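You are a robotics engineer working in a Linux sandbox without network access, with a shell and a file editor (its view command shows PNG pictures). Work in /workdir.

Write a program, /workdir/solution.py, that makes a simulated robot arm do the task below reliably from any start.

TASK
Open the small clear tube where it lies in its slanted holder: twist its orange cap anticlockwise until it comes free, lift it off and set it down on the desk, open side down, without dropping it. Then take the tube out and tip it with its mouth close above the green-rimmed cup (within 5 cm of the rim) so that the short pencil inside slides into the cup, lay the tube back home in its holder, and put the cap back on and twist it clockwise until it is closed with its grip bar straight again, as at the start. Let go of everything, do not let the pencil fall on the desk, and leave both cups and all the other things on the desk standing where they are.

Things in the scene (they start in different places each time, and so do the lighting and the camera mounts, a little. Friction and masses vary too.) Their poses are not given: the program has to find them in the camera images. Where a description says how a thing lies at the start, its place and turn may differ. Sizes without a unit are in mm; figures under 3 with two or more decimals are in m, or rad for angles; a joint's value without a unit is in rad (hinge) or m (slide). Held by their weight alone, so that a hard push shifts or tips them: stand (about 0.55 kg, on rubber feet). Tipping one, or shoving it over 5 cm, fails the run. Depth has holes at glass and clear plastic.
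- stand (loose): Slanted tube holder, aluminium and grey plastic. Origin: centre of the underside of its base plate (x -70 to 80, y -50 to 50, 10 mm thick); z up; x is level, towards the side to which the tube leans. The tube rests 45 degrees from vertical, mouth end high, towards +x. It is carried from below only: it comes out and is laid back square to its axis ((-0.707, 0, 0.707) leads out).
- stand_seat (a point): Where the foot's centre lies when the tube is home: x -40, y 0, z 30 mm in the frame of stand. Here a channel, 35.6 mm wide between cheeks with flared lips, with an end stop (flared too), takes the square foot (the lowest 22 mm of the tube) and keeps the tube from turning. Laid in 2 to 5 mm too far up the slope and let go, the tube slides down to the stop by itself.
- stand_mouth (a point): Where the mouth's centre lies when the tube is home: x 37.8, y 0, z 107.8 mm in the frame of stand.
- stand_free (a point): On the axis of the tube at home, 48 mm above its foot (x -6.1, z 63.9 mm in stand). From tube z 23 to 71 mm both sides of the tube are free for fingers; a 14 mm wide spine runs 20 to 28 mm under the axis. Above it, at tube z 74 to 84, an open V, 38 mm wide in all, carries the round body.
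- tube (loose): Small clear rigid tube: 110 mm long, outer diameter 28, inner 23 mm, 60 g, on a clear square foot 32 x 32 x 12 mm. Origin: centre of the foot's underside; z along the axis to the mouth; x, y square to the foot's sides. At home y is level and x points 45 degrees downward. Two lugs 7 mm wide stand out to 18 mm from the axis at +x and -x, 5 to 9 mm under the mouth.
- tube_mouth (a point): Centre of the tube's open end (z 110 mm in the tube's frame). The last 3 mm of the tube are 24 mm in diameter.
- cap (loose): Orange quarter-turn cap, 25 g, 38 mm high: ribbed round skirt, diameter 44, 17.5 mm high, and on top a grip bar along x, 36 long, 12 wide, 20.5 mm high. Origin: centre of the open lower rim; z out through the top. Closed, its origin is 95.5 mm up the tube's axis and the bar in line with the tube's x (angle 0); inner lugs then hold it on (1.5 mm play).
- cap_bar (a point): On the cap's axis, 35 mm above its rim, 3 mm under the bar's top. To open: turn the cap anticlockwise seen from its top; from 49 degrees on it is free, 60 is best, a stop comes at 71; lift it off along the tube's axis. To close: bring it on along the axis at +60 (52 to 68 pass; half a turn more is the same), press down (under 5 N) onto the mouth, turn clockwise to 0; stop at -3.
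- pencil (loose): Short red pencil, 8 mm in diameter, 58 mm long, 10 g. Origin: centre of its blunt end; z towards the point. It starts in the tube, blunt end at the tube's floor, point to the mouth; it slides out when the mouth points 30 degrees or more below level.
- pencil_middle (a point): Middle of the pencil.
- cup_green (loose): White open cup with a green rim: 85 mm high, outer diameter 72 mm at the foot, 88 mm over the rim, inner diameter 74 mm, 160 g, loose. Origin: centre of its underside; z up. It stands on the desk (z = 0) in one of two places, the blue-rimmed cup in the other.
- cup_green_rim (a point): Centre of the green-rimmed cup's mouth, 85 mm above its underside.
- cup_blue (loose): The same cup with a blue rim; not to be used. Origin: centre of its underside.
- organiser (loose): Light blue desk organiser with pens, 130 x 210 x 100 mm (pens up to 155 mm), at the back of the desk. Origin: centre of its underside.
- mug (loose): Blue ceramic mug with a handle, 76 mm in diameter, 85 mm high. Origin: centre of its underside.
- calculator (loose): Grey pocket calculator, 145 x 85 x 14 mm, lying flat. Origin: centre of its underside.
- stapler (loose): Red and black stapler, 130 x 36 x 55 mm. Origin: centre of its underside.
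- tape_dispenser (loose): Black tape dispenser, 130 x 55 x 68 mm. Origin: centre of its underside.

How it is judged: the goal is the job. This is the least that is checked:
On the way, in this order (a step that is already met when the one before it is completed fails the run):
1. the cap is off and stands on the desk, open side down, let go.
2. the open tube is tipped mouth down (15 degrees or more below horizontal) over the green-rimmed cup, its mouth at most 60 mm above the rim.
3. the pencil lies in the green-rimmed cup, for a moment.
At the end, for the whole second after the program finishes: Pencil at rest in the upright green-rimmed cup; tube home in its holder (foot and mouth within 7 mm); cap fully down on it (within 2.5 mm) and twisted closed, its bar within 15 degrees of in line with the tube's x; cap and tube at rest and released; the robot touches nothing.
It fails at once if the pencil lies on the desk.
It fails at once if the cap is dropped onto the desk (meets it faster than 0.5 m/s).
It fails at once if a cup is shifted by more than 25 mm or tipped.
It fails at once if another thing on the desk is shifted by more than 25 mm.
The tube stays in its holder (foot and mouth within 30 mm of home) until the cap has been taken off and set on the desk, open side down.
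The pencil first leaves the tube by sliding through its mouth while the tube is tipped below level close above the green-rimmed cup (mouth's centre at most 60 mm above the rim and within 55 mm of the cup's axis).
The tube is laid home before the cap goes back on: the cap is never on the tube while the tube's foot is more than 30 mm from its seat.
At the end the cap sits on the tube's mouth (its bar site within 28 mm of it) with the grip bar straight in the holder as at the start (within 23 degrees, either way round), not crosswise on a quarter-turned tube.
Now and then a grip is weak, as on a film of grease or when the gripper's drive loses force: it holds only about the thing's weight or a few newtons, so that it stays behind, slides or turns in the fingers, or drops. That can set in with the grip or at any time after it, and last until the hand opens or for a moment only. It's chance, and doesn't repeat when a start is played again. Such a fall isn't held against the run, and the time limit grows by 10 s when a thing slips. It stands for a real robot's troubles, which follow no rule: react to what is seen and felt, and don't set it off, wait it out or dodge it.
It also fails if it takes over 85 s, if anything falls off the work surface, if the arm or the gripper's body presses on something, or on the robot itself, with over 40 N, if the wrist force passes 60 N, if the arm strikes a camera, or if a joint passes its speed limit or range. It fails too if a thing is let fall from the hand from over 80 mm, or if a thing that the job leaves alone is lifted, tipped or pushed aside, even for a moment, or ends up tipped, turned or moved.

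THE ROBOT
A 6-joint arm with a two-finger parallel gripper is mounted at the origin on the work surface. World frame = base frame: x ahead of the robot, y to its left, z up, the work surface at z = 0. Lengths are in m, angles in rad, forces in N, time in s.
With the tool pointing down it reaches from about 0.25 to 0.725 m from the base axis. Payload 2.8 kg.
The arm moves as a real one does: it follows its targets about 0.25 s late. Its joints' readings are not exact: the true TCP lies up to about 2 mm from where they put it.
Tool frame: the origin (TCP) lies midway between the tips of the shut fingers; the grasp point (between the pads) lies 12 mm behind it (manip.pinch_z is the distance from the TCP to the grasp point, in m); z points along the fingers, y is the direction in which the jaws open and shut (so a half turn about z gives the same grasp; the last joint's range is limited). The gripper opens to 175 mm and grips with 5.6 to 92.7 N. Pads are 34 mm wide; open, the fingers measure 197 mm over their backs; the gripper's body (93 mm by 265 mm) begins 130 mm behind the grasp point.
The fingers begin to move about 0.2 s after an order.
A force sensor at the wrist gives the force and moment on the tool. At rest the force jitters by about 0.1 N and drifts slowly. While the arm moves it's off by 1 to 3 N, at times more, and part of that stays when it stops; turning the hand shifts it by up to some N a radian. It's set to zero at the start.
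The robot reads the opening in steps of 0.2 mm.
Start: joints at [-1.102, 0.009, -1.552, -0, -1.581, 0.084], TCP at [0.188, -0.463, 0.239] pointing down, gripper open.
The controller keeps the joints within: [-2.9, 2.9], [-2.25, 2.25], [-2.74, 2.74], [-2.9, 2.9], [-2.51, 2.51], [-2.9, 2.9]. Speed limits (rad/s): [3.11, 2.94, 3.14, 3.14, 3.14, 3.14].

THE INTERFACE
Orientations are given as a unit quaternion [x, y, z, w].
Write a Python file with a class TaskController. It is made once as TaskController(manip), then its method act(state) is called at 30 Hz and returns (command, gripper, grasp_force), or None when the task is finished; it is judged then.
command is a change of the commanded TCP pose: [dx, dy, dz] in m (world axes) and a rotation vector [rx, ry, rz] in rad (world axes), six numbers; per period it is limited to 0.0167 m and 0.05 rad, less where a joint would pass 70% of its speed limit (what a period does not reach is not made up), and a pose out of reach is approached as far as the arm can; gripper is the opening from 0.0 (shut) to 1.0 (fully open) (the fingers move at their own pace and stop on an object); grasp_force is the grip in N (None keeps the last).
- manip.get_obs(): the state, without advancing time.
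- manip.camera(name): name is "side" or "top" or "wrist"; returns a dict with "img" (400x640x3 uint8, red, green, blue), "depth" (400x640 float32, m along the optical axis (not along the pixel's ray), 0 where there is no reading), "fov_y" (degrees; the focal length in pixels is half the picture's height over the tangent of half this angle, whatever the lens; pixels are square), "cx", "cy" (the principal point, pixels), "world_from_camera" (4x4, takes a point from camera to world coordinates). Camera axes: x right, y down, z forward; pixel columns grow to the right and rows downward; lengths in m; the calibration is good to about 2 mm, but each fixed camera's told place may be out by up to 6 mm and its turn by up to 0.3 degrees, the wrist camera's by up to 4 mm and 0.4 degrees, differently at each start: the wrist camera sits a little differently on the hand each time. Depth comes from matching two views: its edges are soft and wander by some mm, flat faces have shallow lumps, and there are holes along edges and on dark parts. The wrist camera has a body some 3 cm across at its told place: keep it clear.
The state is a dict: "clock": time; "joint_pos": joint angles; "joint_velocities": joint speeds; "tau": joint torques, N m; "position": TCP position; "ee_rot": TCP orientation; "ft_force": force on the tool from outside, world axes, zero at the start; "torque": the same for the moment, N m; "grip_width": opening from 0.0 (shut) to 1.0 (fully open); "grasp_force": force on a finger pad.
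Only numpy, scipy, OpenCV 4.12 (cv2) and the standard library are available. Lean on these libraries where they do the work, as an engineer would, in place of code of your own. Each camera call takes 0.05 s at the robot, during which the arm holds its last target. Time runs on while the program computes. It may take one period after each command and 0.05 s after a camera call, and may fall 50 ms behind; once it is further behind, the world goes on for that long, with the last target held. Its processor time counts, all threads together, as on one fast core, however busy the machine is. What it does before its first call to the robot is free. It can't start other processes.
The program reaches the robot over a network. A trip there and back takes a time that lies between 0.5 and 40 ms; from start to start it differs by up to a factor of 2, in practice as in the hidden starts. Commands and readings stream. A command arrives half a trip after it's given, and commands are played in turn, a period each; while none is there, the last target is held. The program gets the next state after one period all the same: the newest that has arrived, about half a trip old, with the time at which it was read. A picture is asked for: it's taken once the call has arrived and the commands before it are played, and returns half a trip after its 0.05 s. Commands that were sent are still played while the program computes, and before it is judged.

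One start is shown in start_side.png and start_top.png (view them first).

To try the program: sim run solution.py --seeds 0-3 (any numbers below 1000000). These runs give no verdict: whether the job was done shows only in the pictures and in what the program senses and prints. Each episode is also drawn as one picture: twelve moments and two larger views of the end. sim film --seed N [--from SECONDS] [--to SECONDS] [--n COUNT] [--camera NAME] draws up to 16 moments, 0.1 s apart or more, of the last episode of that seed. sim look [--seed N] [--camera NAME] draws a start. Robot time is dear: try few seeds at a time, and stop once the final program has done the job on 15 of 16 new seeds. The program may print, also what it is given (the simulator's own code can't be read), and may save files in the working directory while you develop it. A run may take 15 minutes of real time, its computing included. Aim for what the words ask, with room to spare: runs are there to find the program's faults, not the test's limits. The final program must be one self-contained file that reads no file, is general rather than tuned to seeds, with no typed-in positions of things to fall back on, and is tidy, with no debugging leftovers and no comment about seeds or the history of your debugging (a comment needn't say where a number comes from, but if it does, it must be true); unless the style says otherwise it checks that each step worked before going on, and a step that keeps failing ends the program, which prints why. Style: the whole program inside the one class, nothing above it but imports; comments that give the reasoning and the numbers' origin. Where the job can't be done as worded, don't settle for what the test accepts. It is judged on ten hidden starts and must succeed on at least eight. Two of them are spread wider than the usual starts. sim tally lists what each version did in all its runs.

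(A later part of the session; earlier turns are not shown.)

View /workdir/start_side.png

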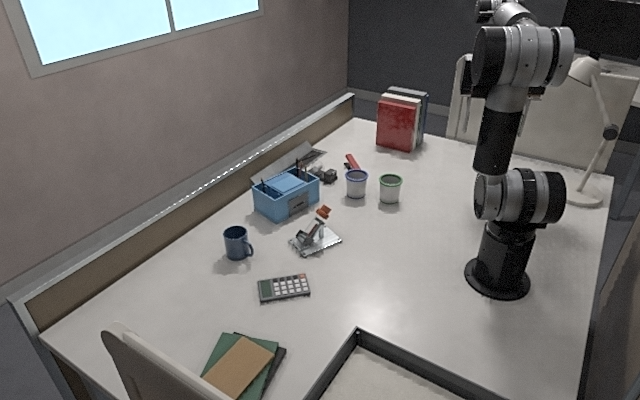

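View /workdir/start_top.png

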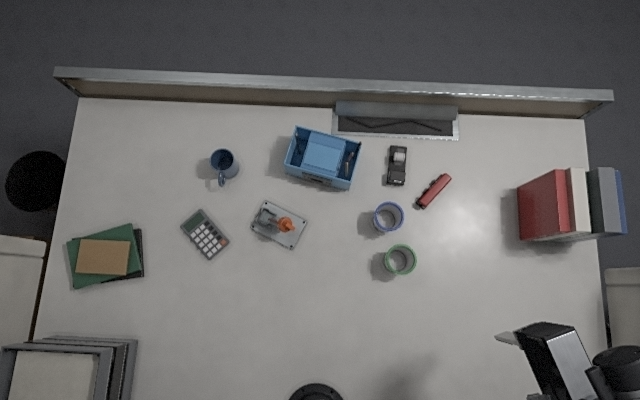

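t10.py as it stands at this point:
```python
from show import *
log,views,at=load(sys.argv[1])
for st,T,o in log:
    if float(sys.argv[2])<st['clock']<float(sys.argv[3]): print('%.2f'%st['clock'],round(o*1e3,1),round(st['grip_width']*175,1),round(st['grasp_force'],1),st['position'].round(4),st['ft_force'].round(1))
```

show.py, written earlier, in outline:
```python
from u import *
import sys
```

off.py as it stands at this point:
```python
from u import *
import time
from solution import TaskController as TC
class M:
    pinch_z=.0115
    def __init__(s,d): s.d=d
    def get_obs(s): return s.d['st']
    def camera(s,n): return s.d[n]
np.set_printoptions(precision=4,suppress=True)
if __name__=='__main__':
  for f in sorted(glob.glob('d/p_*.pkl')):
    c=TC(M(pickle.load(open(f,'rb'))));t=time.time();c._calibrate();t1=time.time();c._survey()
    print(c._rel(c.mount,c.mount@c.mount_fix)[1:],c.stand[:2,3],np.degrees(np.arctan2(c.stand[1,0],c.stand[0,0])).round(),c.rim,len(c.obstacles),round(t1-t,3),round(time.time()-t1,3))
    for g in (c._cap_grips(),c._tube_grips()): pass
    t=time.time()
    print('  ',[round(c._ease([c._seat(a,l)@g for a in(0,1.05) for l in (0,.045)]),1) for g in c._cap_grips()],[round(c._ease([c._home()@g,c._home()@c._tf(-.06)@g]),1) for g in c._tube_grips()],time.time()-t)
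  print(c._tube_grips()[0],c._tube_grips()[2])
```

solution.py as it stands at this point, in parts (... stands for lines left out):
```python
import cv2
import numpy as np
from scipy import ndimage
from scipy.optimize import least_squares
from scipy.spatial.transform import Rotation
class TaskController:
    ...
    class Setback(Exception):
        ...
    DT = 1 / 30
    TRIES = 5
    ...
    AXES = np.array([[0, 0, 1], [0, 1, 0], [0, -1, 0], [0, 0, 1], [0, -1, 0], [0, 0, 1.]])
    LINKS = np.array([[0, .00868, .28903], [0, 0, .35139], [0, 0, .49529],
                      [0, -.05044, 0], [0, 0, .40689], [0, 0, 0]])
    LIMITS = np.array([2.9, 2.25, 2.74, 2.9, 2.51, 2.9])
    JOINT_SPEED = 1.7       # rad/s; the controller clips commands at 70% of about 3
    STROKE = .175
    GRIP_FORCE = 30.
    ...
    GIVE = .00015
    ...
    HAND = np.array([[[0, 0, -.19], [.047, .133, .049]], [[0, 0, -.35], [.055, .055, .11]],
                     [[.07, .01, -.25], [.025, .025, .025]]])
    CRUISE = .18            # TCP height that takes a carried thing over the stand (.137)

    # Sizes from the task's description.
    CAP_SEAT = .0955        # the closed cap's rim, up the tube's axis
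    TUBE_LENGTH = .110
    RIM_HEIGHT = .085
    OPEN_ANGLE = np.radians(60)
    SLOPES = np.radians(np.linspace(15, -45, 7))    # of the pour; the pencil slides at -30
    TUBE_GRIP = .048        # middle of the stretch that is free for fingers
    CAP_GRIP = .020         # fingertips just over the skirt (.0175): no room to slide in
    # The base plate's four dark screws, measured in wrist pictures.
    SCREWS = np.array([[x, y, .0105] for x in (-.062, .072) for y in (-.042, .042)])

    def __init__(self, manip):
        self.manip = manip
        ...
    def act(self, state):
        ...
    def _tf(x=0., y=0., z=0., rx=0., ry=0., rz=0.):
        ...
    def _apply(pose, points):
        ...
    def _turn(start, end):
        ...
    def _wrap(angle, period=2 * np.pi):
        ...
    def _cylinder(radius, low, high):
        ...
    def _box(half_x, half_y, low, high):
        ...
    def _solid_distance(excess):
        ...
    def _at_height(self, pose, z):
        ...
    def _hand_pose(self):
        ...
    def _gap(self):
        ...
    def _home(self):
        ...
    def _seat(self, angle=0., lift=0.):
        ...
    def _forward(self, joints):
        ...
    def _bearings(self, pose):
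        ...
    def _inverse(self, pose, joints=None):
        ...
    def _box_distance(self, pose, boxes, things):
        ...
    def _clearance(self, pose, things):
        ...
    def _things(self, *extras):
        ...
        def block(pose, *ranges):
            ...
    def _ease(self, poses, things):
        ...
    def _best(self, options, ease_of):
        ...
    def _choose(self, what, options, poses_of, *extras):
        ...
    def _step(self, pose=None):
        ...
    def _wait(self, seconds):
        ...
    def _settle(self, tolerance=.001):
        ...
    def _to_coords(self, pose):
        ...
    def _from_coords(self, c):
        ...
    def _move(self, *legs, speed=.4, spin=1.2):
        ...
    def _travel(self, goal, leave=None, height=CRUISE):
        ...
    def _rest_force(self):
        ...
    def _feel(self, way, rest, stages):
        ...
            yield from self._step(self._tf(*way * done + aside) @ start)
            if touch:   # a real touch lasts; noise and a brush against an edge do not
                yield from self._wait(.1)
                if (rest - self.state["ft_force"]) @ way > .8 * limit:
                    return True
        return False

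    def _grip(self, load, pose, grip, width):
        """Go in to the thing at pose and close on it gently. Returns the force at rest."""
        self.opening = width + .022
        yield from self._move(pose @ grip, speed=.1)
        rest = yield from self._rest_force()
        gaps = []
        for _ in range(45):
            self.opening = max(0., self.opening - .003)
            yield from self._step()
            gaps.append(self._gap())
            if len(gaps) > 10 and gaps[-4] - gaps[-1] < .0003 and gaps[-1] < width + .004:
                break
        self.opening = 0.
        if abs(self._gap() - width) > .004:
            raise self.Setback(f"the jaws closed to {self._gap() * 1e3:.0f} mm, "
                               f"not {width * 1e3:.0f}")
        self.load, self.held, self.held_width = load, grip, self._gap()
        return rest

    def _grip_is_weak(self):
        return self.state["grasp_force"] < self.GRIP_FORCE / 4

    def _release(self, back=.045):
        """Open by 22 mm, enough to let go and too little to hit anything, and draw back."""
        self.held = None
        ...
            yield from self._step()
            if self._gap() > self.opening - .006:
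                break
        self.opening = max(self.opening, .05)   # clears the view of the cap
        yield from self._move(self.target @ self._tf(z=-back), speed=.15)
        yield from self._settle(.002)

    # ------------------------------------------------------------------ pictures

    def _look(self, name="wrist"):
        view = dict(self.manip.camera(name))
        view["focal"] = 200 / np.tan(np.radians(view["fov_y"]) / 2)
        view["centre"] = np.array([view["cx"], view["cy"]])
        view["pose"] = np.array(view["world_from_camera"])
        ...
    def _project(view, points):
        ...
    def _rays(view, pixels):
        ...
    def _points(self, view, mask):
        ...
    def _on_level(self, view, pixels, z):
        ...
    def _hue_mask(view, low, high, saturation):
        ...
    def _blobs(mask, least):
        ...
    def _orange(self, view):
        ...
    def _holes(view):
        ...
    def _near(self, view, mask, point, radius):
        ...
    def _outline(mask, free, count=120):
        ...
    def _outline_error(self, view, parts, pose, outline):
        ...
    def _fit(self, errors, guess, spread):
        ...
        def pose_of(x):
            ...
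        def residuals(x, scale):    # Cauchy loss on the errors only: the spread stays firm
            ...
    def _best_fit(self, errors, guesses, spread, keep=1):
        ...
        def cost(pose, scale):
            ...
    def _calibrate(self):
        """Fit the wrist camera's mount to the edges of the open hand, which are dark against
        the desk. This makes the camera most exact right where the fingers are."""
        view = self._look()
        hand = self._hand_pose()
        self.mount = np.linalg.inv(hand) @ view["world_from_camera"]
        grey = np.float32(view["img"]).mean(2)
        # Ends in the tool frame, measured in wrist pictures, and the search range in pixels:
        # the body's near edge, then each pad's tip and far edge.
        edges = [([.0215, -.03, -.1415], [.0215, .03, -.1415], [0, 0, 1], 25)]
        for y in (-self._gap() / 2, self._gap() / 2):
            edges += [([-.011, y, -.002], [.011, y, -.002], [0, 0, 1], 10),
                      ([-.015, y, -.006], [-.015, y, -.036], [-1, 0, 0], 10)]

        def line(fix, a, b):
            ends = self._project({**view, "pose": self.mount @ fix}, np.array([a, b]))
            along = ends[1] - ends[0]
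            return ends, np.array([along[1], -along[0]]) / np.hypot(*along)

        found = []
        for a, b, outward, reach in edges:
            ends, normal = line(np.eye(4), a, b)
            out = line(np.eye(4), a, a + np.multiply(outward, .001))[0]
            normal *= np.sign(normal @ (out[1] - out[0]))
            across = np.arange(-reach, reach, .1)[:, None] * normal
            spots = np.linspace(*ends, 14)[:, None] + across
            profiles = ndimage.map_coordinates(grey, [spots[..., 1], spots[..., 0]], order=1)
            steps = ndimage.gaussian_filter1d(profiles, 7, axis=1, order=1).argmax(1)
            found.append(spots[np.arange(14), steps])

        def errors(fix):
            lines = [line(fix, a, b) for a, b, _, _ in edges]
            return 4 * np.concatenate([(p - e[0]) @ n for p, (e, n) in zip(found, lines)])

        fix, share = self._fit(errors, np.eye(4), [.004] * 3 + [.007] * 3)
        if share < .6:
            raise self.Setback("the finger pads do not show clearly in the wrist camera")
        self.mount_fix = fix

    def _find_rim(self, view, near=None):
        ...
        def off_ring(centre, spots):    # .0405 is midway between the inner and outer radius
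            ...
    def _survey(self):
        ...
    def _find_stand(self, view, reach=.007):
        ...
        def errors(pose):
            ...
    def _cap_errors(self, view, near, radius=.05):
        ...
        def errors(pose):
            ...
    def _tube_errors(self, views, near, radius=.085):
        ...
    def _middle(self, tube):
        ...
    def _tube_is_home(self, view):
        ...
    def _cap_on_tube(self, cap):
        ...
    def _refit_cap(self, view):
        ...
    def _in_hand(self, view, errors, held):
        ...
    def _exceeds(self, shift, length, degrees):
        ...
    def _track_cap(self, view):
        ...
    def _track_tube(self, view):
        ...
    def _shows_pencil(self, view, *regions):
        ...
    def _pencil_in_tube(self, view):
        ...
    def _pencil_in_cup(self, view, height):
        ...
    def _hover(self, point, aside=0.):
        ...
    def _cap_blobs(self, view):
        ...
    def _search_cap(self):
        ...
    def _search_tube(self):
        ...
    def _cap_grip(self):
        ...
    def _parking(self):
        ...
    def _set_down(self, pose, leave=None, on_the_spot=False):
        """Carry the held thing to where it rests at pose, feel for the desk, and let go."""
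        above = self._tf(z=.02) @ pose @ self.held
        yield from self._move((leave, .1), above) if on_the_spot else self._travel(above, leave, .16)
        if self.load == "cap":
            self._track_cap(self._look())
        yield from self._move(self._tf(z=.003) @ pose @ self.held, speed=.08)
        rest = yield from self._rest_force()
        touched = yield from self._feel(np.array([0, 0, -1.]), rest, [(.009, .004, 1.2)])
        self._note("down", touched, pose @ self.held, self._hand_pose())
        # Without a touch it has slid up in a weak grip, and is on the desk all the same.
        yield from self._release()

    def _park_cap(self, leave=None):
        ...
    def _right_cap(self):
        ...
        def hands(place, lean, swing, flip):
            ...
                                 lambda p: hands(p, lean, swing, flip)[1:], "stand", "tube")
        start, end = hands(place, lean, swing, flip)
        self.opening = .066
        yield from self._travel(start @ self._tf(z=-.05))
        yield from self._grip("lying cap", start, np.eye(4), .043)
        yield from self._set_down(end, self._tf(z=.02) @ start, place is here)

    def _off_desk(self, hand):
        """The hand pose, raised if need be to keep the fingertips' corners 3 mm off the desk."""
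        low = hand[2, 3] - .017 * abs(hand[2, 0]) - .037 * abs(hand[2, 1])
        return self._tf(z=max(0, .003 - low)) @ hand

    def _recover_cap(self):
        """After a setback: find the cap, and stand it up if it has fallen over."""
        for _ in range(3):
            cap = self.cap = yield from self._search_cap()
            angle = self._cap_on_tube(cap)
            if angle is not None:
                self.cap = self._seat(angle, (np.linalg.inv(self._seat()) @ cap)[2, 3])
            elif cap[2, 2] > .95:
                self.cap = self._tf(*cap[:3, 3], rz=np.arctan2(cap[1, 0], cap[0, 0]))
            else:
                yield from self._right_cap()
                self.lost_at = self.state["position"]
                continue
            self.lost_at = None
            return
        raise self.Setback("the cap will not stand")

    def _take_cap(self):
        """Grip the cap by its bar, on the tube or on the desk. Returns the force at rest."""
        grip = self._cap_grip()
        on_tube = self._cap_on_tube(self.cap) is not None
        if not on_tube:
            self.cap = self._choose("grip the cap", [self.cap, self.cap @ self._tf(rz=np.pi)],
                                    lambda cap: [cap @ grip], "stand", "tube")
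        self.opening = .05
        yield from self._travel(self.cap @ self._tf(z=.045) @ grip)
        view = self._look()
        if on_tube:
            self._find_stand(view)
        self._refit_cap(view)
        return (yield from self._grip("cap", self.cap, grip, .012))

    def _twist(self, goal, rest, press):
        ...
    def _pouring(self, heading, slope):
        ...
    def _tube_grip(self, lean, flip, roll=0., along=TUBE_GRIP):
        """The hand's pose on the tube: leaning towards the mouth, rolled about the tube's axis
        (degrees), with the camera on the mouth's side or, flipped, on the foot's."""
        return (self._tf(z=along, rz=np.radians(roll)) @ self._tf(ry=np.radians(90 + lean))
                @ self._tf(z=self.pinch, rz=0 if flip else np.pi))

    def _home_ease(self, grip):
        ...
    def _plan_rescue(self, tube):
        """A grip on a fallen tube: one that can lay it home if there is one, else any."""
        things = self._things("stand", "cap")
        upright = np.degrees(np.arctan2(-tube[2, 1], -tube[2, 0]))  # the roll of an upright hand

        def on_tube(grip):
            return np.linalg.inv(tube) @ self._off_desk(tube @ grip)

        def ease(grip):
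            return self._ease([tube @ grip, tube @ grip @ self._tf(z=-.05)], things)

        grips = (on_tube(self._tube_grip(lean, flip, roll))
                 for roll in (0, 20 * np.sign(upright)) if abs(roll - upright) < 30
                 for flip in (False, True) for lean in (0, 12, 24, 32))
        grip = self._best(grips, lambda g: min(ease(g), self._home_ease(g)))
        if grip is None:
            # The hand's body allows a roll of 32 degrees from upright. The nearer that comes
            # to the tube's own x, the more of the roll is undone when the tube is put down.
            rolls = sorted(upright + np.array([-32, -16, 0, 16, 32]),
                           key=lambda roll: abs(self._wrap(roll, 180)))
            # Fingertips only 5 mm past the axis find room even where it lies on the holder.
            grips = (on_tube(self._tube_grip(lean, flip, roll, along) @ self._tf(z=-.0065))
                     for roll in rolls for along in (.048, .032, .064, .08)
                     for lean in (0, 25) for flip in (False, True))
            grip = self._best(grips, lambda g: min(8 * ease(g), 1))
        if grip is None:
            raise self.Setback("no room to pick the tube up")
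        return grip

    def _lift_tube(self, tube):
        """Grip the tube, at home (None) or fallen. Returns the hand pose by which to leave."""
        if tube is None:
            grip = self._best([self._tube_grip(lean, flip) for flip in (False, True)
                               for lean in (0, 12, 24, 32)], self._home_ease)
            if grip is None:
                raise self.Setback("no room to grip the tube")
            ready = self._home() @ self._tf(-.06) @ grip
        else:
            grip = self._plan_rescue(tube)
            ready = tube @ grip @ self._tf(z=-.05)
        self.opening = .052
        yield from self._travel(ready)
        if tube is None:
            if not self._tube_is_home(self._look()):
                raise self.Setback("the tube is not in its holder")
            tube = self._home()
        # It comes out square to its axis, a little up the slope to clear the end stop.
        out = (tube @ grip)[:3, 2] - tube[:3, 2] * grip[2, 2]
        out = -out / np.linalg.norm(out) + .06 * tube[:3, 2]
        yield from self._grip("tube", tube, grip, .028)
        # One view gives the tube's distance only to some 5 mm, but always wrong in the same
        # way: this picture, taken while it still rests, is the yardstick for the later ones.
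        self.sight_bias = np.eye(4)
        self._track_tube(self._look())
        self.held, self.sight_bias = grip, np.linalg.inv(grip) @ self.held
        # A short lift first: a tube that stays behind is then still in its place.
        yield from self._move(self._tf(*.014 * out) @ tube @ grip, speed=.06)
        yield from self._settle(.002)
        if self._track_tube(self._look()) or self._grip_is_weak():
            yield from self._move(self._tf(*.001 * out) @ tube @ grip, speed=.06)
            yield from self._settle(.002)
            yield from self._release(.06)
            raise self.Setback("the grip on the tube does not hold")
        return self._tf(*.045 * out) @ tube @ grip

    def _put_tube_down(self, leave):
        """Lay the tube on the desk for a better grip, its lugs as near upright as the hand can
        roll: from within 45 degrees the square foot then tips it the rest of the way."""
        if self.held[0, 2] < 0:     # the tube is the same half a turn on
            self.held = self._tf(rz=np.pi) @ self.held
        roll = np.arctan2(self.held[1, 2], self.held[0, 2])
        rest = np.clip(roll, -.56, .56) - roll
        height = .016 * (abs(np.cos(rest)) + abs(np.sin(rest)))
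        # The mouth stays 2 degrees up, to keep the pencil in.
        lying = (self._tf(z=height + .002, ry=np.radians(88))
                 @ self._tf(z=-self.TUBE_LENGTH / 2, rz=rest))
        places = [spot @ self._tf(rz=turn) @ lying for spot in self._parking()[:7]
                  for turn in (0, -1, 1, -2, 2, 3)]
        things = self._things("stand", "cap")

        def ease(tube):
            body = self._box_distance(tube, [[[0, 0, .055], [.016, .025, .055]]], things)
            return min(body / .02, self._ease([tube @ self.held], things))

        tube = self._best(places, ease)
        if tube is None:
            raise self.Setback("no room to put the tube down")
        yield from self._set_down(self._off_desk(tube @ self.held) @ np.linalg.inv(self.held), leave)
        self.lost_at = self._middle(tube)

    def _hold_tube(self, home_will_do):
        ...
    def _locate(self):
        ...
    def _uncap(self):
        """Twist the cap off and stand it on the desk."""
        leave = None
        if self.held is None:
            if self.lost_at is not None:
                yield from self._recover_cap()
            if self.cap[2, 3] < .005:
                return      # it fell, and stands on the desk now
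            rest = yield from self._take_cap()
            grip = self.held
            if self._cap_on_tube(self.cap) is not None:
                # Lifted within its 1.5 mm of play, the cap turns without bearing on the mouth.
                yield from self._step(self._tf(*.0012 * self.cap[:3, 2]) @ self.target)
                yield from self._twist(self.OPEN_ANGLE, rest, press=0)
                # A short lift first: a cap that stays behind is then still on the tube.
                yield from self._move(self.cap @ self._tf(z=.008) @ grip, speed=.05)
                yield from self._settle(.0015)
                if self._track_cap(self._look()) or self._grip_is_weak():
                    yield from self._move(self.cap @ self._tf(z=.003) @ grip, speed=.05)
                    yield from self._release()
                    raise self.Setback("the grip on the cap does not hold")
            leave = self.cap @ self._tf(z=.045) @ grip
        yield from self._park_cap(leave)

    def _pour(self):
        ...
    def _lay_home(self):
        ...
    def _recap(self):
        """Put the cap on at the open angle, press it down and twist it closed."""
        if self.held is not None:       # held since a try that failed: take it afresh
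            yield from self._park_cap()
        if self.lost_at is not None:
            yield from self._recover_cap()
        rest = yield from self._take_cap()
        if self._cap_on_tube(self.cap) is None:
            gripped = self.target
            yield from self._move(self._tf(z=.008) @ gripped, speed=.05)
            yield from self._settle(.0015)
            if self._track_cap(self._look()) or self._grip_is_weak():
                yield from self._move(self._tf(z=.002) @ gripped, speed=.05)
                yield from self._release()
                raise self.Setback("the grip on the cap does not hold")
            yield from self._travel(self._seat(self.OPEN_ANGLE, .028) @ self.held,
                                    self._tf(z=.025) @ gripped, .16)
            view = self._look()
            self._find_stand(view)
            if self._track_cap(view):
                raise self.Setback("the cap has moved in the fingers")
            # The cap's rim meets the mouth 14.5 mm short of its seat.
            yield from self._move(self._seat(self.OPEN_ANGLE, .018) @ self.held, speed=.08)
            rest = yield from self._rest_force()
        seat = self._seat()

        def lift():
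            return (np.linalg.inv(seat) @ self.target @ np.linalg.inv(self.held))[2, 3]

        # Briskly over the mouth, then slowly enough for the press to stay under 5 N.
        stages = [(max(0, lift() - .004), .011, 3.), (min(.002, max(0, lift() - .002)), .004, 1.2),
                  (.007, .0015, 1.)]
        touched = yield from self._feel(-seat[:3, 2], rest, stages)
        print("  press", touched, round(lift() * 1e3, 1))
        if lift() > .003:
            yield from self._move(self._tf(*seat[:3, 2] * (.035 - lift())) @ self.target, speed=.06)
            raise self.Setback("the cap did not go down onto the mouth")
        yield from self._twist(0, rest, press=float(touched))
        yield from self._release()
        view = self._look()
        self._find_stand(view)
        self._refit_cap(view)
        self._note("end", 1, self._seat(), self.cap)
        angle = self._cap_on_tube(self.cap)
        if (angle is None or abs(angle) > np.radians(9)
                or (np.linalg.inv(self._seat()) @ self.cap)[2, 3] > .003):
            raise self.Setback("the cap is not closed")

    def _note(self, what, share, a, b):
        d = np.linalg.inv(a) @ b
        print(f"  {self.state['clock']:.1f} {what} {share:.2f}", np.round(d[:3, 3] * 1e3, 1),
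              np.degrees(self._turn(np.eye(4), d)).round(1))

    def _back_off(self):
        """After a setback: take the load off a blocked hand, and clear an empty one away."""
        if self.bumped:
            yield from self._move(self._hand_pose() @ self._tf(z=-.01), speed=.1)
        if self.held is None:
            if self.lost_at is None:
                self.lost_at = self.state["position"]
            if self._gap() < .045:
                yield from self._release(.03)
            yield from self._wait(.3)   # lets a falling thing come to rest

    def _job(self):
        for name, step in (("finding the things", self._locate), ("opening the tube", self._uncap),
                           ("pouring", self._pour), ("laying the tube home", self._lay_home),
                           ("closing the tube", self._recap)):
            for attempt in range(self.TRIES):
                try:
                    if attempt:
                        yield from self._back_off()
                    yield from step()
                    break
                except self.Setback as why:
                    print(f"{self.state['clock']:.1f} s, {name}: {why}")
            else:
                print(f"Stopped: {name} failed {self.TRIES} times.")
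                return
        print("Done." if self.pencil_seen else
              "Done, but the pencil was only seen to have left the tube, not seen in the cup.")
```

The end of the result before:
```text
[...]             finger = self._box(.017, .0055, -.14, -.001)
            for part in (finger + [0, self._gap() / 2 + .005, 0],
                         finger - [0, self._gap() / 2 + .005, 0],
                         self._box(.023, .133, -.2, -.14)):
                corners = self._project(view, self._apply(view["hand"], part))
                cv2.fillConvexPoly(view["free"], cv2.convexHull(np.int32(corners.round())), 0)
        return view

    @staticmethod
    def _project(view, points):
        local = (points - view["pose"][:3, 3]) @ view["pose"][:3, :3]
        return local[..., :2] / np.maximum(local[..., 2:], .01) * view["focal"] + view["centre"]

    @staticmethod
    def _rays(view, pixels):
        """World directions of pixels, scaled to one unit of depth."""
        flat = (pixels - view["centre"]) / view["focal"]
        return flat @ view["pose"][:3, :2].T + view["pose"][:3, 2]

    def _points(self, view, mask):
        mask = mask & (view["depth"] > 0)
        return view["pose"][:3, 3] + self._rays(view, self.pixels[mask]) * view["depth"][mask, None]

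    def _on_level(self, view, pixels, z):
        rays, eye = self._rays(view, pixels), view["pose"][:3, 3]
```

```bash
cd /workdir; sim film --seed 18 --from 26.4 --to 28.4 --n 6 --camera side; sim film --seed 18 --from 26.4 --to 28.4 --n 6 --camera top; python3 t10.py 7714579 26 28 | awk 'NR%2'; python3 show.py 7714806 18 30; cp a.png a1.png;  python3 show.py 7714579 23 40; python3 -c "
import cv2,numpy as np
cv2.imwrite('a.png',np.vstack([cv2.imread('a1.png'),cv2.imread('a.png')]))"; cat out_18.txt | sed -n 8,22p; sim tally | tail -6
```

View /workdir/a.png

View /workdir/pics/part_7_18.png

```text
picture: /workdir/pics/part_7_18.png
picture: /workdir/pics/part_8_18.png
26.01 8.0 33.4 0.0 [0.4501 0.1102 0.0557] [ 0.2 -0.3 -0.1]
26.07 2.0 27.7 30.8 [0.45   0.1102 0.0558] [-2.8  2.8  1.3]
26.14 0.0 27.6 29.9 [0.4501 0.1102 0.0558] [-0.7  1.7  0.4]
26.27 0.0 27.6 29.9 [0.4501 0.1102 0.0558] [-0.8  1.9  0.3]
26.34 0.0 27.6 29.9 [0.4501 0.1102 0.0558] [-0.8  1.7  0.4]
26.41 0.0 27.6 29.9 [0.4501 0.1102 0.0558] [-0.8  1.6  0.3]
26.48 0.0 27.6 29.9 [0.4501 0.1102 0.0558] [-0.6  1.7  0.1]
26.54 0.0 27.6 29.9 [0.4502 0.1103 0.0558] [-1.3 -0.  -0.9]
26.61 0.0 27.6 29.9 [0.4511 0.111  0.0569] [-1.1 -1.2 -1.7]
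26.68 0.0 27.6 29.9 [0.4521 0.112  0.0595] [-2.5 -0.7 -0.7]
26.74 0.0 28.5 0.0 [0.4533 0.1133 0.062 ] [ 0.2 -0.5  0.5]
26.81 0.0 28.9 0.2 [0.4541 0.1147 0.0638] [-0.1 -0.3 -0.2]
26.88 0.0 29.0 0.0 [0.4545 0.1159 0.0649] [0.4 0.3 0.1]
26.94 0.0 29.0 0.0 [0.4545 0.1168 0.0655] [ 0.3 -0.   0.1]
27.07 0.0 28.0 0.0 [0.4544 0.1176 0.0661] [-0.2 -0.2  0. ]
27.14 0.0 25.3 28.9 [0.4543 0.1179 0.0662] [ 0.2 -0.1 -0.9]
27.21 0.0 25.3 28.9 [0.4543 0.118  0.0662] [ 0.1 -0.8 -0.8]
27.27 0.0 25.3 28.9 [0.4542 0.118  0.0662] [-0.  -1.3  0.2]
27.34 0.0 25.3 28.9 [0.4541 0.118  0.0661] [ 0.3 -0.5  0.7]
27.41 0.0 25.3 31.6 [0.4534 0.1174 0.0657] [ 7.3  8.5 18.5]
27.48 0.0 25.3 32.9 [0.4526 0.1165 0.0656] [ 8.4 12.2 29.1]
27.54 0.0 25.3 34.0 [0.4521 0.1156 0.0655] [ 9.4 15.5 36.8]
27.61 0.0 25.3 34.5 [0.4517 0.1148 0.0655] [ 9.6 17.1 40.7]
27.68 0.0 25.3 34.2 [0.4516 0.1146 0.0655] [ 8.9 16.1 38.6]
27.74 0.0 25.3 34.0 [0.4516 0.1146 0.0655] [ 8.1 15.  37.8]
27.81 0.0 25.3 30.2 [0.4517 0.1148 0.0657] [-1.3 -1.  14.7]
27.88 0.0 25.3 28.9 [0.452  0.1154 0.0661] [-0.9 -4.6  3.7]
27.94 0.0 25.3 28.8 [0.4529 0.1172 0.0666] [-0.5 -3.  -0.2]
      11.0 search 1.00 [438.2  87.3  96.8] [ 52.8   2.9 -48. ]
      11.7 cap 0.96 [ 0.4 -2.2  0.1] [ -0.   -0.  -10.2]
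      15.4 held 0.98 [-1.8 -0.3  0. ] [-0.   6.1  0. ]
      18.1 held 0.97 [-1.4 -0.  -0.5] [-0.  4.  0.]
      20.4 down 1.00 [ 0.1 -0.   0. ] [ 0.  0. -0.]
      21.6 cap 0.97 [ 0.1  0.2 -1.9] [ 0.   0.  -0.7]
      24.0 home 1.00 [0.2 0.6 0.6] [0.9 0.3 0. ]
      26.2 held 0.98 [-0.7 -0.8 -2.7] [0.  3.2 0. ]
      27.0 held 1.00 [-1.1 -0.5 -8.5] [0.  0.5 0. ]
    27.4 s, pouring: the hand bumped into something
      29.7 held 1.00 [ 0.1  0.7 -1. ] [ 0.  -0.1 -0. ]
      red 0
      33.5 held 1.00 [ 0.   0.1 -1.1] [-0.  -0.3  0. ]
      red 100
      35.4 held 0.98 [ 0.   0.  -0.2] [ 0.   0.1 -0. ]
version 17, dev_14.py: 1 runs, on seeds 14; peak wrist force 6 N, highest fall 66 mm, largest shift of a thing to be left alone 0 mm
version 18, dev_19.py: 1 runs, on seeds 19; peak wrist force 8 N, highest fall 69 mm, largest shift of a thing to be left alone 24 mm
version 19, dev_17.py: 1 runs, on seeds 17; peak wrist force 8 N, highest fall 60 mm, largest shift of a thing to be left alone 0 mm
version 20, dev_18.py: 1 runs, on seeds 18; peak wrist force 45 N, highest fall 26 mm, largest shift of a thing to be left alone 0 mm
version 21, dev_14.py: 1 runs, on seeds 14; peak wrist force 18 N, highest fall 81 mm, largest shift of a thing to be left alone 0 mm
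The program as it stands hasn't run.
```

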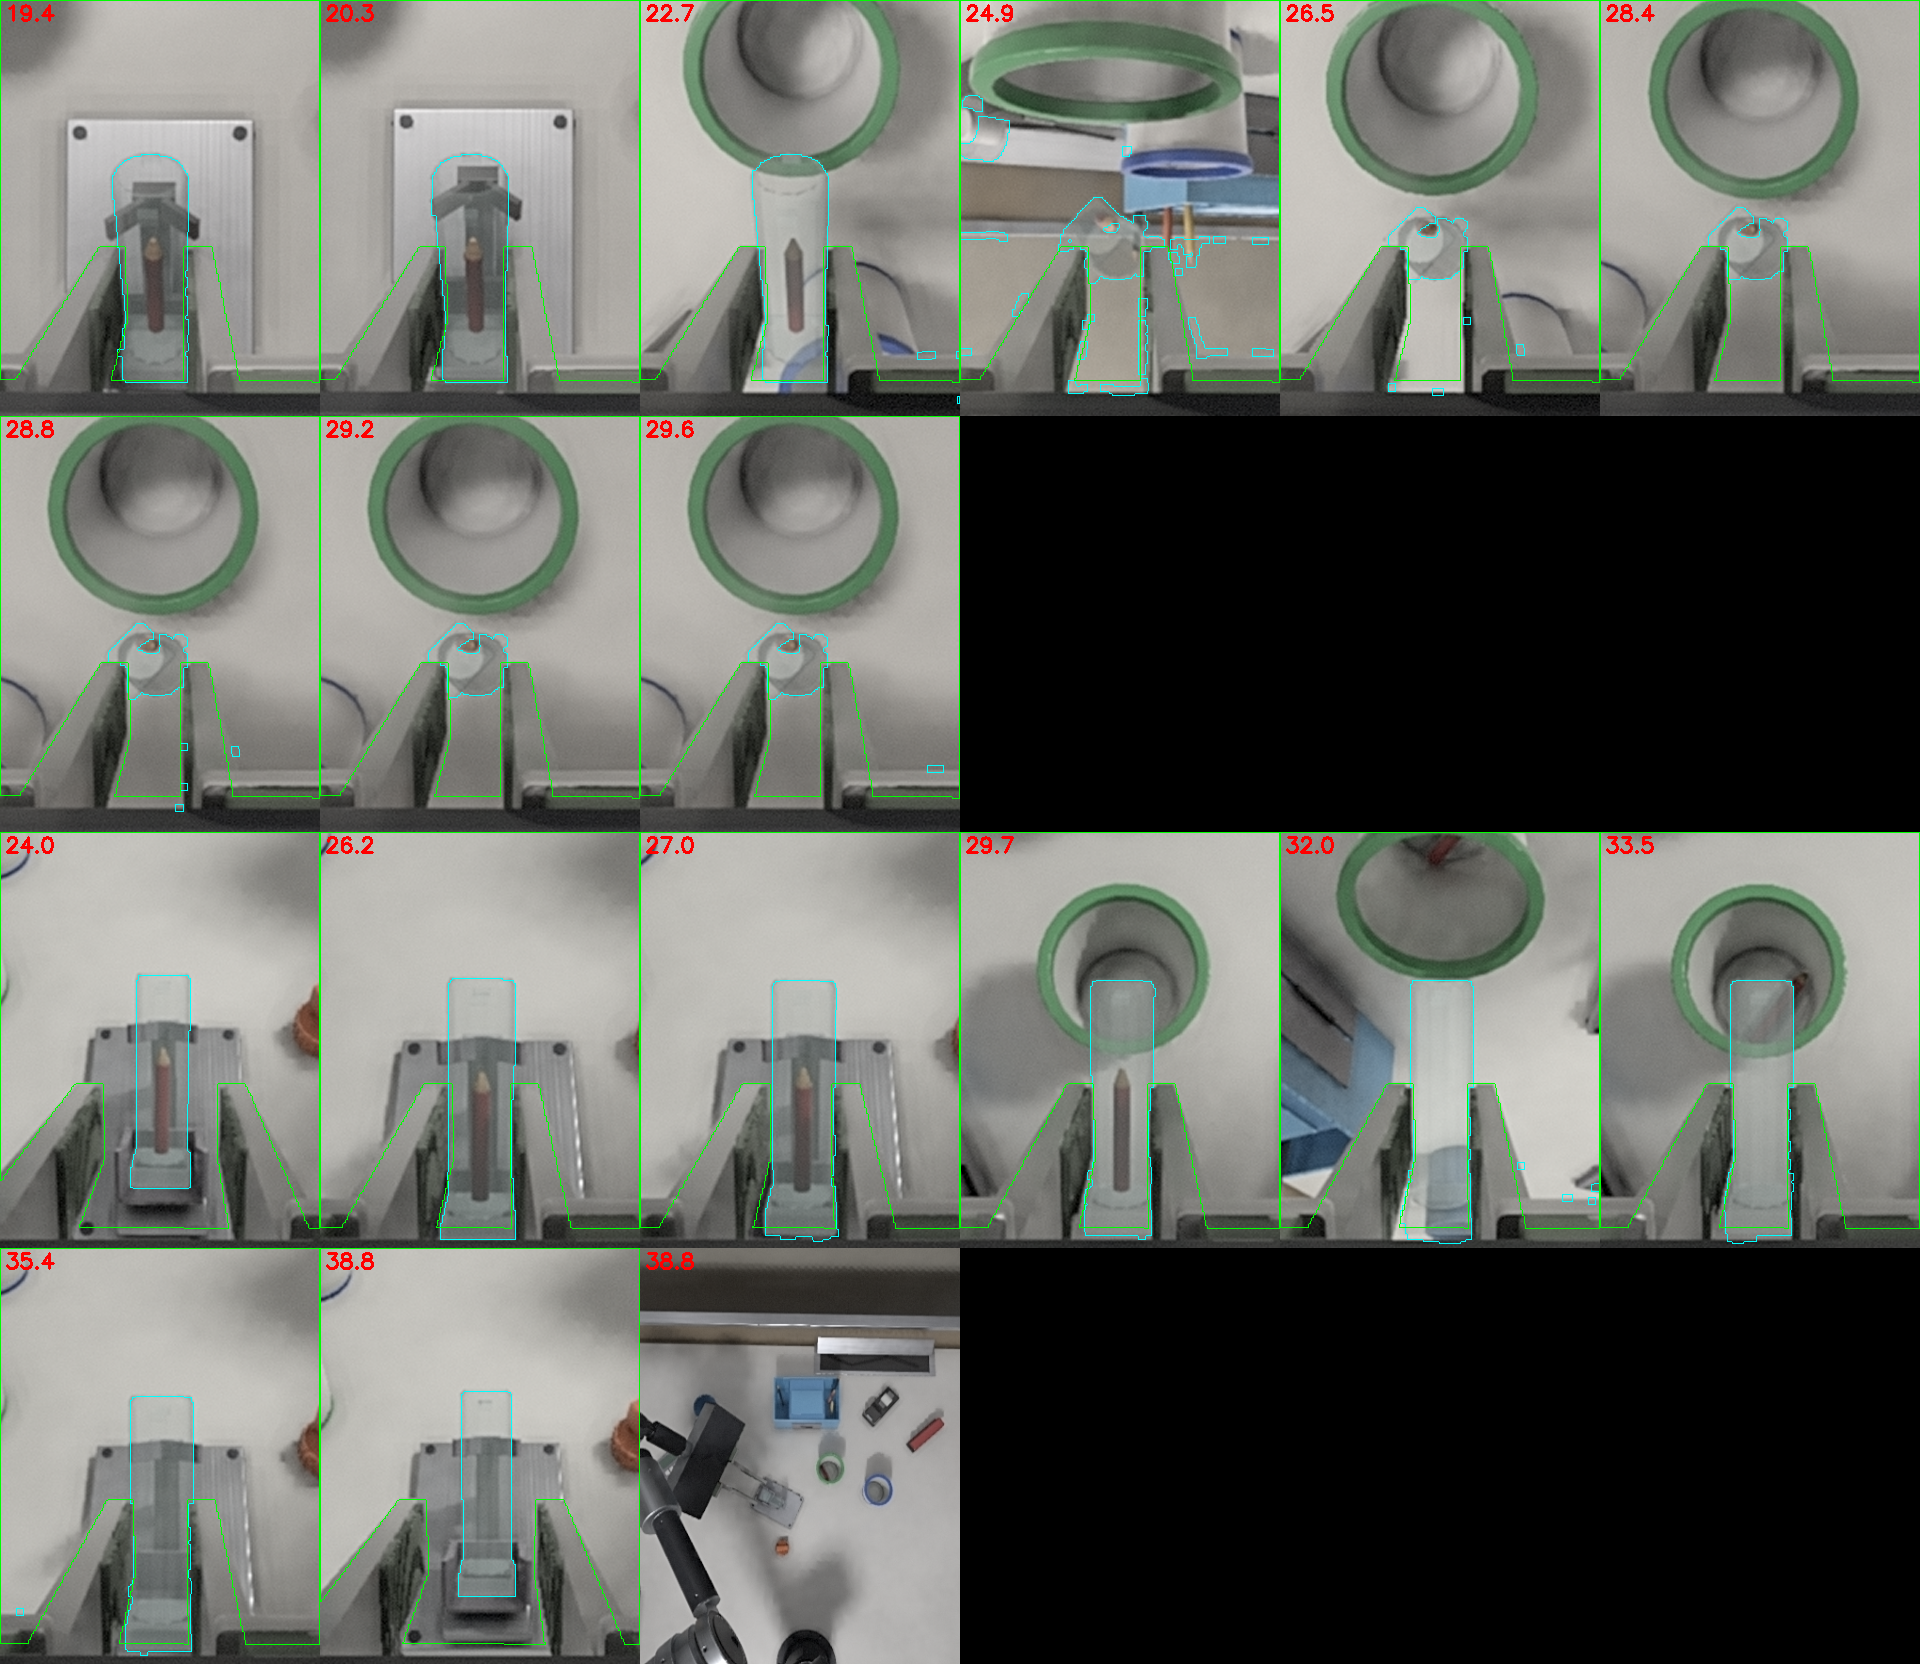

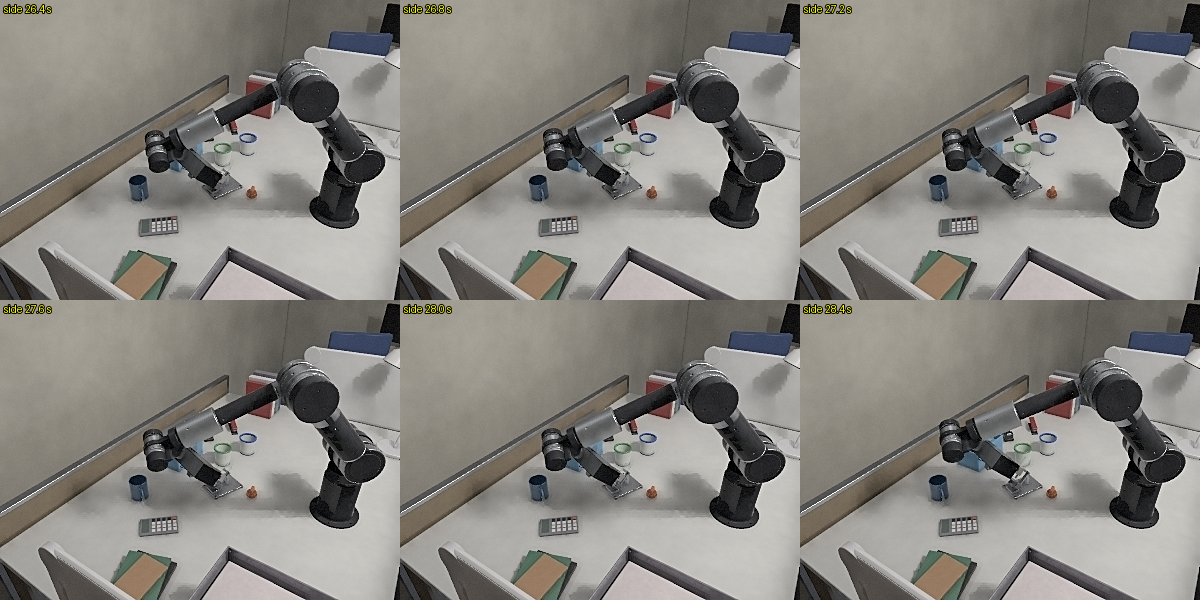

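```bash
cd /workdir; python3 - <<'E'
exec(open('ed.py').read())
between("    def _grip(self","        yield from self._move(pose @ grip, speed=.1)",'''    def _grip(self, load, pose, grip, width, slack=.022):
        """Go in to the thing at pose and close on it gently. Returns the force at rest."""
        self.opening = width + slack
''')
between("    def _grip_is_weak(","    # ------------------------------------------------------------------ pictures",'''    def _try_lift(self, way, length, track):
        """Lift the thing just gripped a little, and see and feel whether the grip holds. If not,
        the thing is still in its place: it is put back by touch, to be gripped afresh."""
        yield from self._move(self._tf(*way * length) @ self.target, speed=.06)
        yield from self._settle(.0015)
        if track(self._look()) or self.state["grasp_force"] < self.GRIP_FORCE / 4:
            rest = yield from self._rest_force()
            yield from self._feel(-way, rest, [(length, .008, 1.5)])
            yield from self._release()
            raise self.Setback(f"the grip on the {self.load} does not hold")

    def _release(self, back=.045, slack=.022):
        """Open by slack, enough to let go and too little to hit anything, and draw back."""
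        self.held = None
        self.opening = min(max(self._gap(), .012) + slack, self.STROKE)
        for _ in range(30):
            yield from self._step()
            if self._gap() > self.opening - slack / 4:
                break
        yield from self._move(self.target @ self._tf(z=-back), speed=.15)
        self.opening = max(self.opening, .05)   # clears the camera's view
        yield from self._wait(.3)
        yield from self._settle(.002)

''')
between("        # A short lift first: a tube that","        return self._tf(*.045 * out)",'''        yield from self._try_lift(out, .014, self._track_tube)
''')
between("                # A short lift first: a cap that","            leave = self.cap @",'''                yield from self._try_lift(self.cap[:3, 2], .008, self._track_cap)
''')
between("            gripped = self.target\n","            view = self._look()\n            self._find_stand(view)\n            if self._track_cap",'''            yield from self._try_lift(self.UP, .008, self._track_cap)
            yield from self._travel(self._seat(self.OPEN_ANGLE, .028) @ self.held,
                                    self._tf(z=.02) @ self.target, .16)
''')
rep("    TRIES = 5\n","    TRIES = 5\n    UP = np.array([0, 0, 1.])\n")
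rep("self._feel(np.array([0, 0, -1.]), rest","self._feel(-self.UP, rest")
between("        if tube is None:\n            if not self._tube_is_home","        # One view gives",'''        if tube is None:
            if not self._tube_is_home(self._look()):
                raise self.Setback("the tube is not in its holder")
            # It comes out square to its axis, but a little up the slope, off the end stop.
            tube, out, slack = self._home(), self._home()[:3, :3] @ [-.998, 0, .06], .022
        else:
            out, slack = self.UP, .012
        yield from self._grip("tube", tube, grip, .028, slack)
''')
rep('''        # Without a touch it has slid up in a weak grip, and is on the desk all the same.
        yield from self._release()''','''        # Without a touch it has slid up in a weak grip, and is on the desk all the same.
        # A tube is put down with the hand rolled, which leaves one finger little room.
        yield from self._release(slack=.008 if self.load == "tube" else .022)''')
between("    def _off_desk(","    def _recover_cap(",'''    def _off_desk(self, hand):
        """The hand pose, raised if need be to keep the fingertips' corners 3 mm off the desk.
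        They are 17 mm to either side, and 30 mm out with the jaws just off the tube."""
        low = hand[2, 3] - .017 * abs(hand[2, 0]) - .03 * abs(hand[2, 1])
        return self._tf(z=max(0, .003 - low)) @ hand

''')
rep('''        def ease(grip):
            return self._ease([tube @ grip''','''        def ease(grip):
            # The pads must still reach past the tube's axis, or they would squeeze it out.
            past = grip[:2, 3] @ grip[:2, 2] / np.hypot(*grip[:2, 2]) + .012 * abs(grip[2, 2])
            if past < .0035:
                return -1.
            return self._ease([tube @ grip''')
rep('''            # The hand's body allows a roll of 32 degrees from upright. The nearer that comes
            # to the tube's own x, the more of the roll is undone when the tube is put down.
''','''            # The nearer the hand's roll comes to the tube's own x, the more of the tube's roll
            # is undone when it is put down. On the desk only the smaller ones have room.
''')
rep("np.array([-32, -16, 0, 16, 32])","np.array([-30, -15, 0, 15, 30])")
rep("rest = np.clip(roll, -.56, .56) - roll","rest = np.clip(roll, -.72, .72) - roll     # 41 degrees: the hand's body allows no more")
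rep("    TUBE_GRIP = .048        # middle of the stretch that is free for fingers","    TUBE_GRIP = .046        # where fingers are free (.023 to .071), near the centre of mass")
rep('''self._tube_grip(lean, flip) for flip in (False, True)
                               for lean in (0, 12, 24, 32)], self._home_ease)''','''self._tube_grip(lean, flip) for flip in (False, True)
                               for lean in self.LEANS], self._home_ease)''')
rep("for flip in (False, True) for lean in (0, 12, 24, 32))","for flip in (False, True) for lean in self.LEANS)")
rep("    TUBE_GRIP =","    LEANS = (0, 12, 24, 32)     # of the hand on the tube, in degrees towards the mouth\n    TUBE_GRIP =")
rep('''        return (self._tf(z=along, rz=np.radians(roll))''','''        along += .005 * np.sin(np.radians(lean))     # leaning brings the tips near the channel
        return (self._tf(z=along, rz=np.radians(roll))''')
between("    def _back_off(","    def _job(",'''    def _back_off(self):
        """After a setback: take the load off a blocked hand, and clear an empty one away."""
        if self.bumped:     # the target is far ahead of the arm: fetch it back at once
            force = self.state["ft_force"]
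            eased = self._tf(*.003 * force / np.linalg.norm(force)) @ self._hand_pose()
            start, end = self._to_coords(self.target), self._to_coords(eased)
            count = int(abs((end - start) / ([.009] * 3 + [.025] * 3)).max()) + 1
            for c in np.linspace(start, end, count + 1)[1:]:
                yield from self._step(self._from_coords(c))
            yield from self._wait(.6)
            self.target = self._hand_pose()     # the controller may have clipped those commands
        if self.held is not None and self.load != "tube":
            # Only a cap that hangs by its bar in free air is kept in the hand.
            cap = self.target @ np.linalg.inv(self.held)
            if self.load == "lying cap" or self._cap_on_tube(cap) is not None:
                self.held = None
        if self.held is None:
            if self.lost_at is None:
                self.lost_at = self.state["position"]
            if self.opening < .045:
                yield from self._release(.03)
            yield from self._wait(.2)   # lets a falling thing come to rest

''')
save()
E
cat > mc.py <<'E'
from show import *
from off import *
import io,contextlib
from multiprocessing import Pool
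st0=pickle.load(open(sorted(glob.glob('d/p_*'))[0],'rb'))['st']
class F(TC):
    def _note(s,*a): pass
    def _calibrate(s): pass
    def _survey(s): s.stand,s.rim,s.obstacles=s.W
    def _look(s,n=0): return None
    def _cap_errors(s,*a): return 1
    def _tube_errors(s,*a): return 1
    def _fit(s,e,g,sp): return g,1
    def _find_stand(s,v): return 4
    def _refit_cap(s,v): pass
    def _track_cap(s,v): return False
    def _track_tube(s,v): return False
    def _tube_is_home(s,v): return True
    def _find_rim(s,*a): return None
    def _pencil_in_tube(s,v): return False
    def _pencil_in_cup(s,*a): return True
    def _feel(s,way,rest,stages):
        yield from s._step(s._tf(*way*(sum(x[0] for x in stages)-.005))@s.target); return True
    def _grip(s,load,pose,grip,w,slack=0):
        s.w=w; r=yield from super()._grip(load,pose,grip,w); s.grips.append(grip); return r
def cyl(x,y,r,h):
    a=np.linspace(0,6.28,28);return np.array([[x+r*np.cos(t),y+r*np.sin(t),z] for t in a for z in(h,h*.6)])
def box(x,y,hx,hy,zs,yaw):
    P=np.array([[a,b,z] for a in np.arange(-hx,hx+.001,.01) for b in np.arange(-hy,hy+.001,.01) for z in zs]);return TC._apply(TC._tf(x,y,rz=yaw),P)
def run(seed):
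    g=np.random.default_rng(seed);U=g.uniform;c=F(M({'st':st0}));c.grips=[];c.w=0
    while 1:
        x,y,yaw=U(.37,.62),U(.05,.31),U(-138,-42);S=c._tf(x,y,rz=np.radians(yaw))
        rim=np.array([U(.44,.71),U(-.40,-.05),.085]);b=rim[:2]+U(-.2,.2,2)
        parts=[box(U(.73,.80),U(.0,.12),.065,.105,(.1,.125,.155),U(-.3,.3)),cyl(U(.62,.76),U(.28,.38),.04,.085),box(U(.47,.58),U(.36,.45),.07,.04,(.014,),U(0,3)),cyl(*b,.044,.085),cyl(*rim[:2],.044,.085),box(0,0,.075,.05,(.01,),0)@S[:3,:3].T+S[:3,3]]
        from scipy.spatial import cKDTree as K
        if b[1]<-.05 and b[0]>.44 and all(K(parts[i][:,:2]).query(parts[j][:,:2])[0].min()>.025 for i in range(6) for j in range(i)) and np.linalg.norm(b-rim[:2])>.1: break
    col=[c._cylinder(r,z,z+.04) for r,z in((.1,0),(.07,.08),(.08,.16),(.13,.24),(.13,.32))]
    c.W=S,rim,np.vstack(parts[:5]+col);st=dict(st0);q=st['joint_pos'];out=io.StringIO();mc=1;mq=0;mm=1
    with contextlib.redirect_stdout(out):
        for k in range(3000):
            r=c.act(st)
            if r is None: break
            T=c.target;q2=c._inverse(T,q);mq=max(mq,abs(q2-q).max()*30);q=q2;mm=min(mm,(c.LIMITS-abs(q)).min())
            if k%3==0 and c._clearance(T,c.obstacles)<mc: mc=c._clearance(T,c.obstacles);tk=k/30
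            st=dict(st,clock=k/30,joint_pos=q,position=T[:3,3],ee_rot=R.from_matrix(T[:3,:3]).as_quat(),grip_width=max(c.opening,c.w if c.opening<c.w else 0)/.175,grasp_force=30)
    o=[l for l in out.getvalue().split('\n') if l and 'press' not in l]
    return seed,round(x,2),round(y,2),round(yaw),rim[:2].round(2),round(k/30),'clear',round(mc*1e3),round(tk,1),'speed',round(mq,1),'lim',round(mm,2),o[:1]+o[-1:] if o!=['Done.'] else 'ok'
if __name__=='__main__':
    with Pool(4) as p: rs=p.map(run,range(int(sys.argv[1])))
    for r in rs:
        if r[-1]!='ok' or r[7]<6 or r[10]>2.06 or r[12]<.02: print(*r)
    print(sum(r[-1]=='ok' for r in rs),len(rs))
E
time OMP_NUM_THREADS=1 python3 mc.py 160
```

```text
multiprocessing.pool.RemoteTraceback: 
"""
Traceback (most recent call last):
  File "/workdir/mc.py", line 42, in run
    r=c.act(st)
  File "/workdir/solution.py", line 75, in act
    command = next(self.job, None)
  File "/workdir/solution.py", line 1313, in _job
    yield from step()
  File "/workdir/solution.py", line 1176, in _uncap
    yield from self._recover_cap()
  File "/workdir/solution.py", line 980, in _recover_cap
    cap = self.cap = yield from self._search_cap()
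                     ^^^^^^^^^^^^^^^^^^^^^^^^^^^^^
  File "/workdir/solution.py", line 837, in _search_cap
    for centre in self._cap_blobs(view):
                  ~~~~~~~~~~~~~~~^^^^^^
  File "/workdir/solution.py", line 816, in _cap_blobs
    for blob in self._blobs(self._orange(view) & (view["free"] > 0), 30):
                            ~~~~~~~~~~~~^^^^^^
  File "/workdir/solution.py", line 450, in _orange
    if "orange" not in view:
       ^^^^^^^^^^^^^^^^^^^^
TypeError: argument of type 'NoneType' is not iterable
"""

The above exception was the direct cause of the following exception:

Traceback (most recent call last):
  File "/workdir/mc.py", line 50, in <module>
    with Pool(4) as p: rs=p.map(run,range(int(sys.argv[1])))
                          ~~~~~^^^^^^^^^^^^^^^^^^^^^^^^^^^^^
TypeError: argument of type 'NoneType' is not iterable

real	2m13.307s
user	8m10.933s
sys	0m1.537s
```

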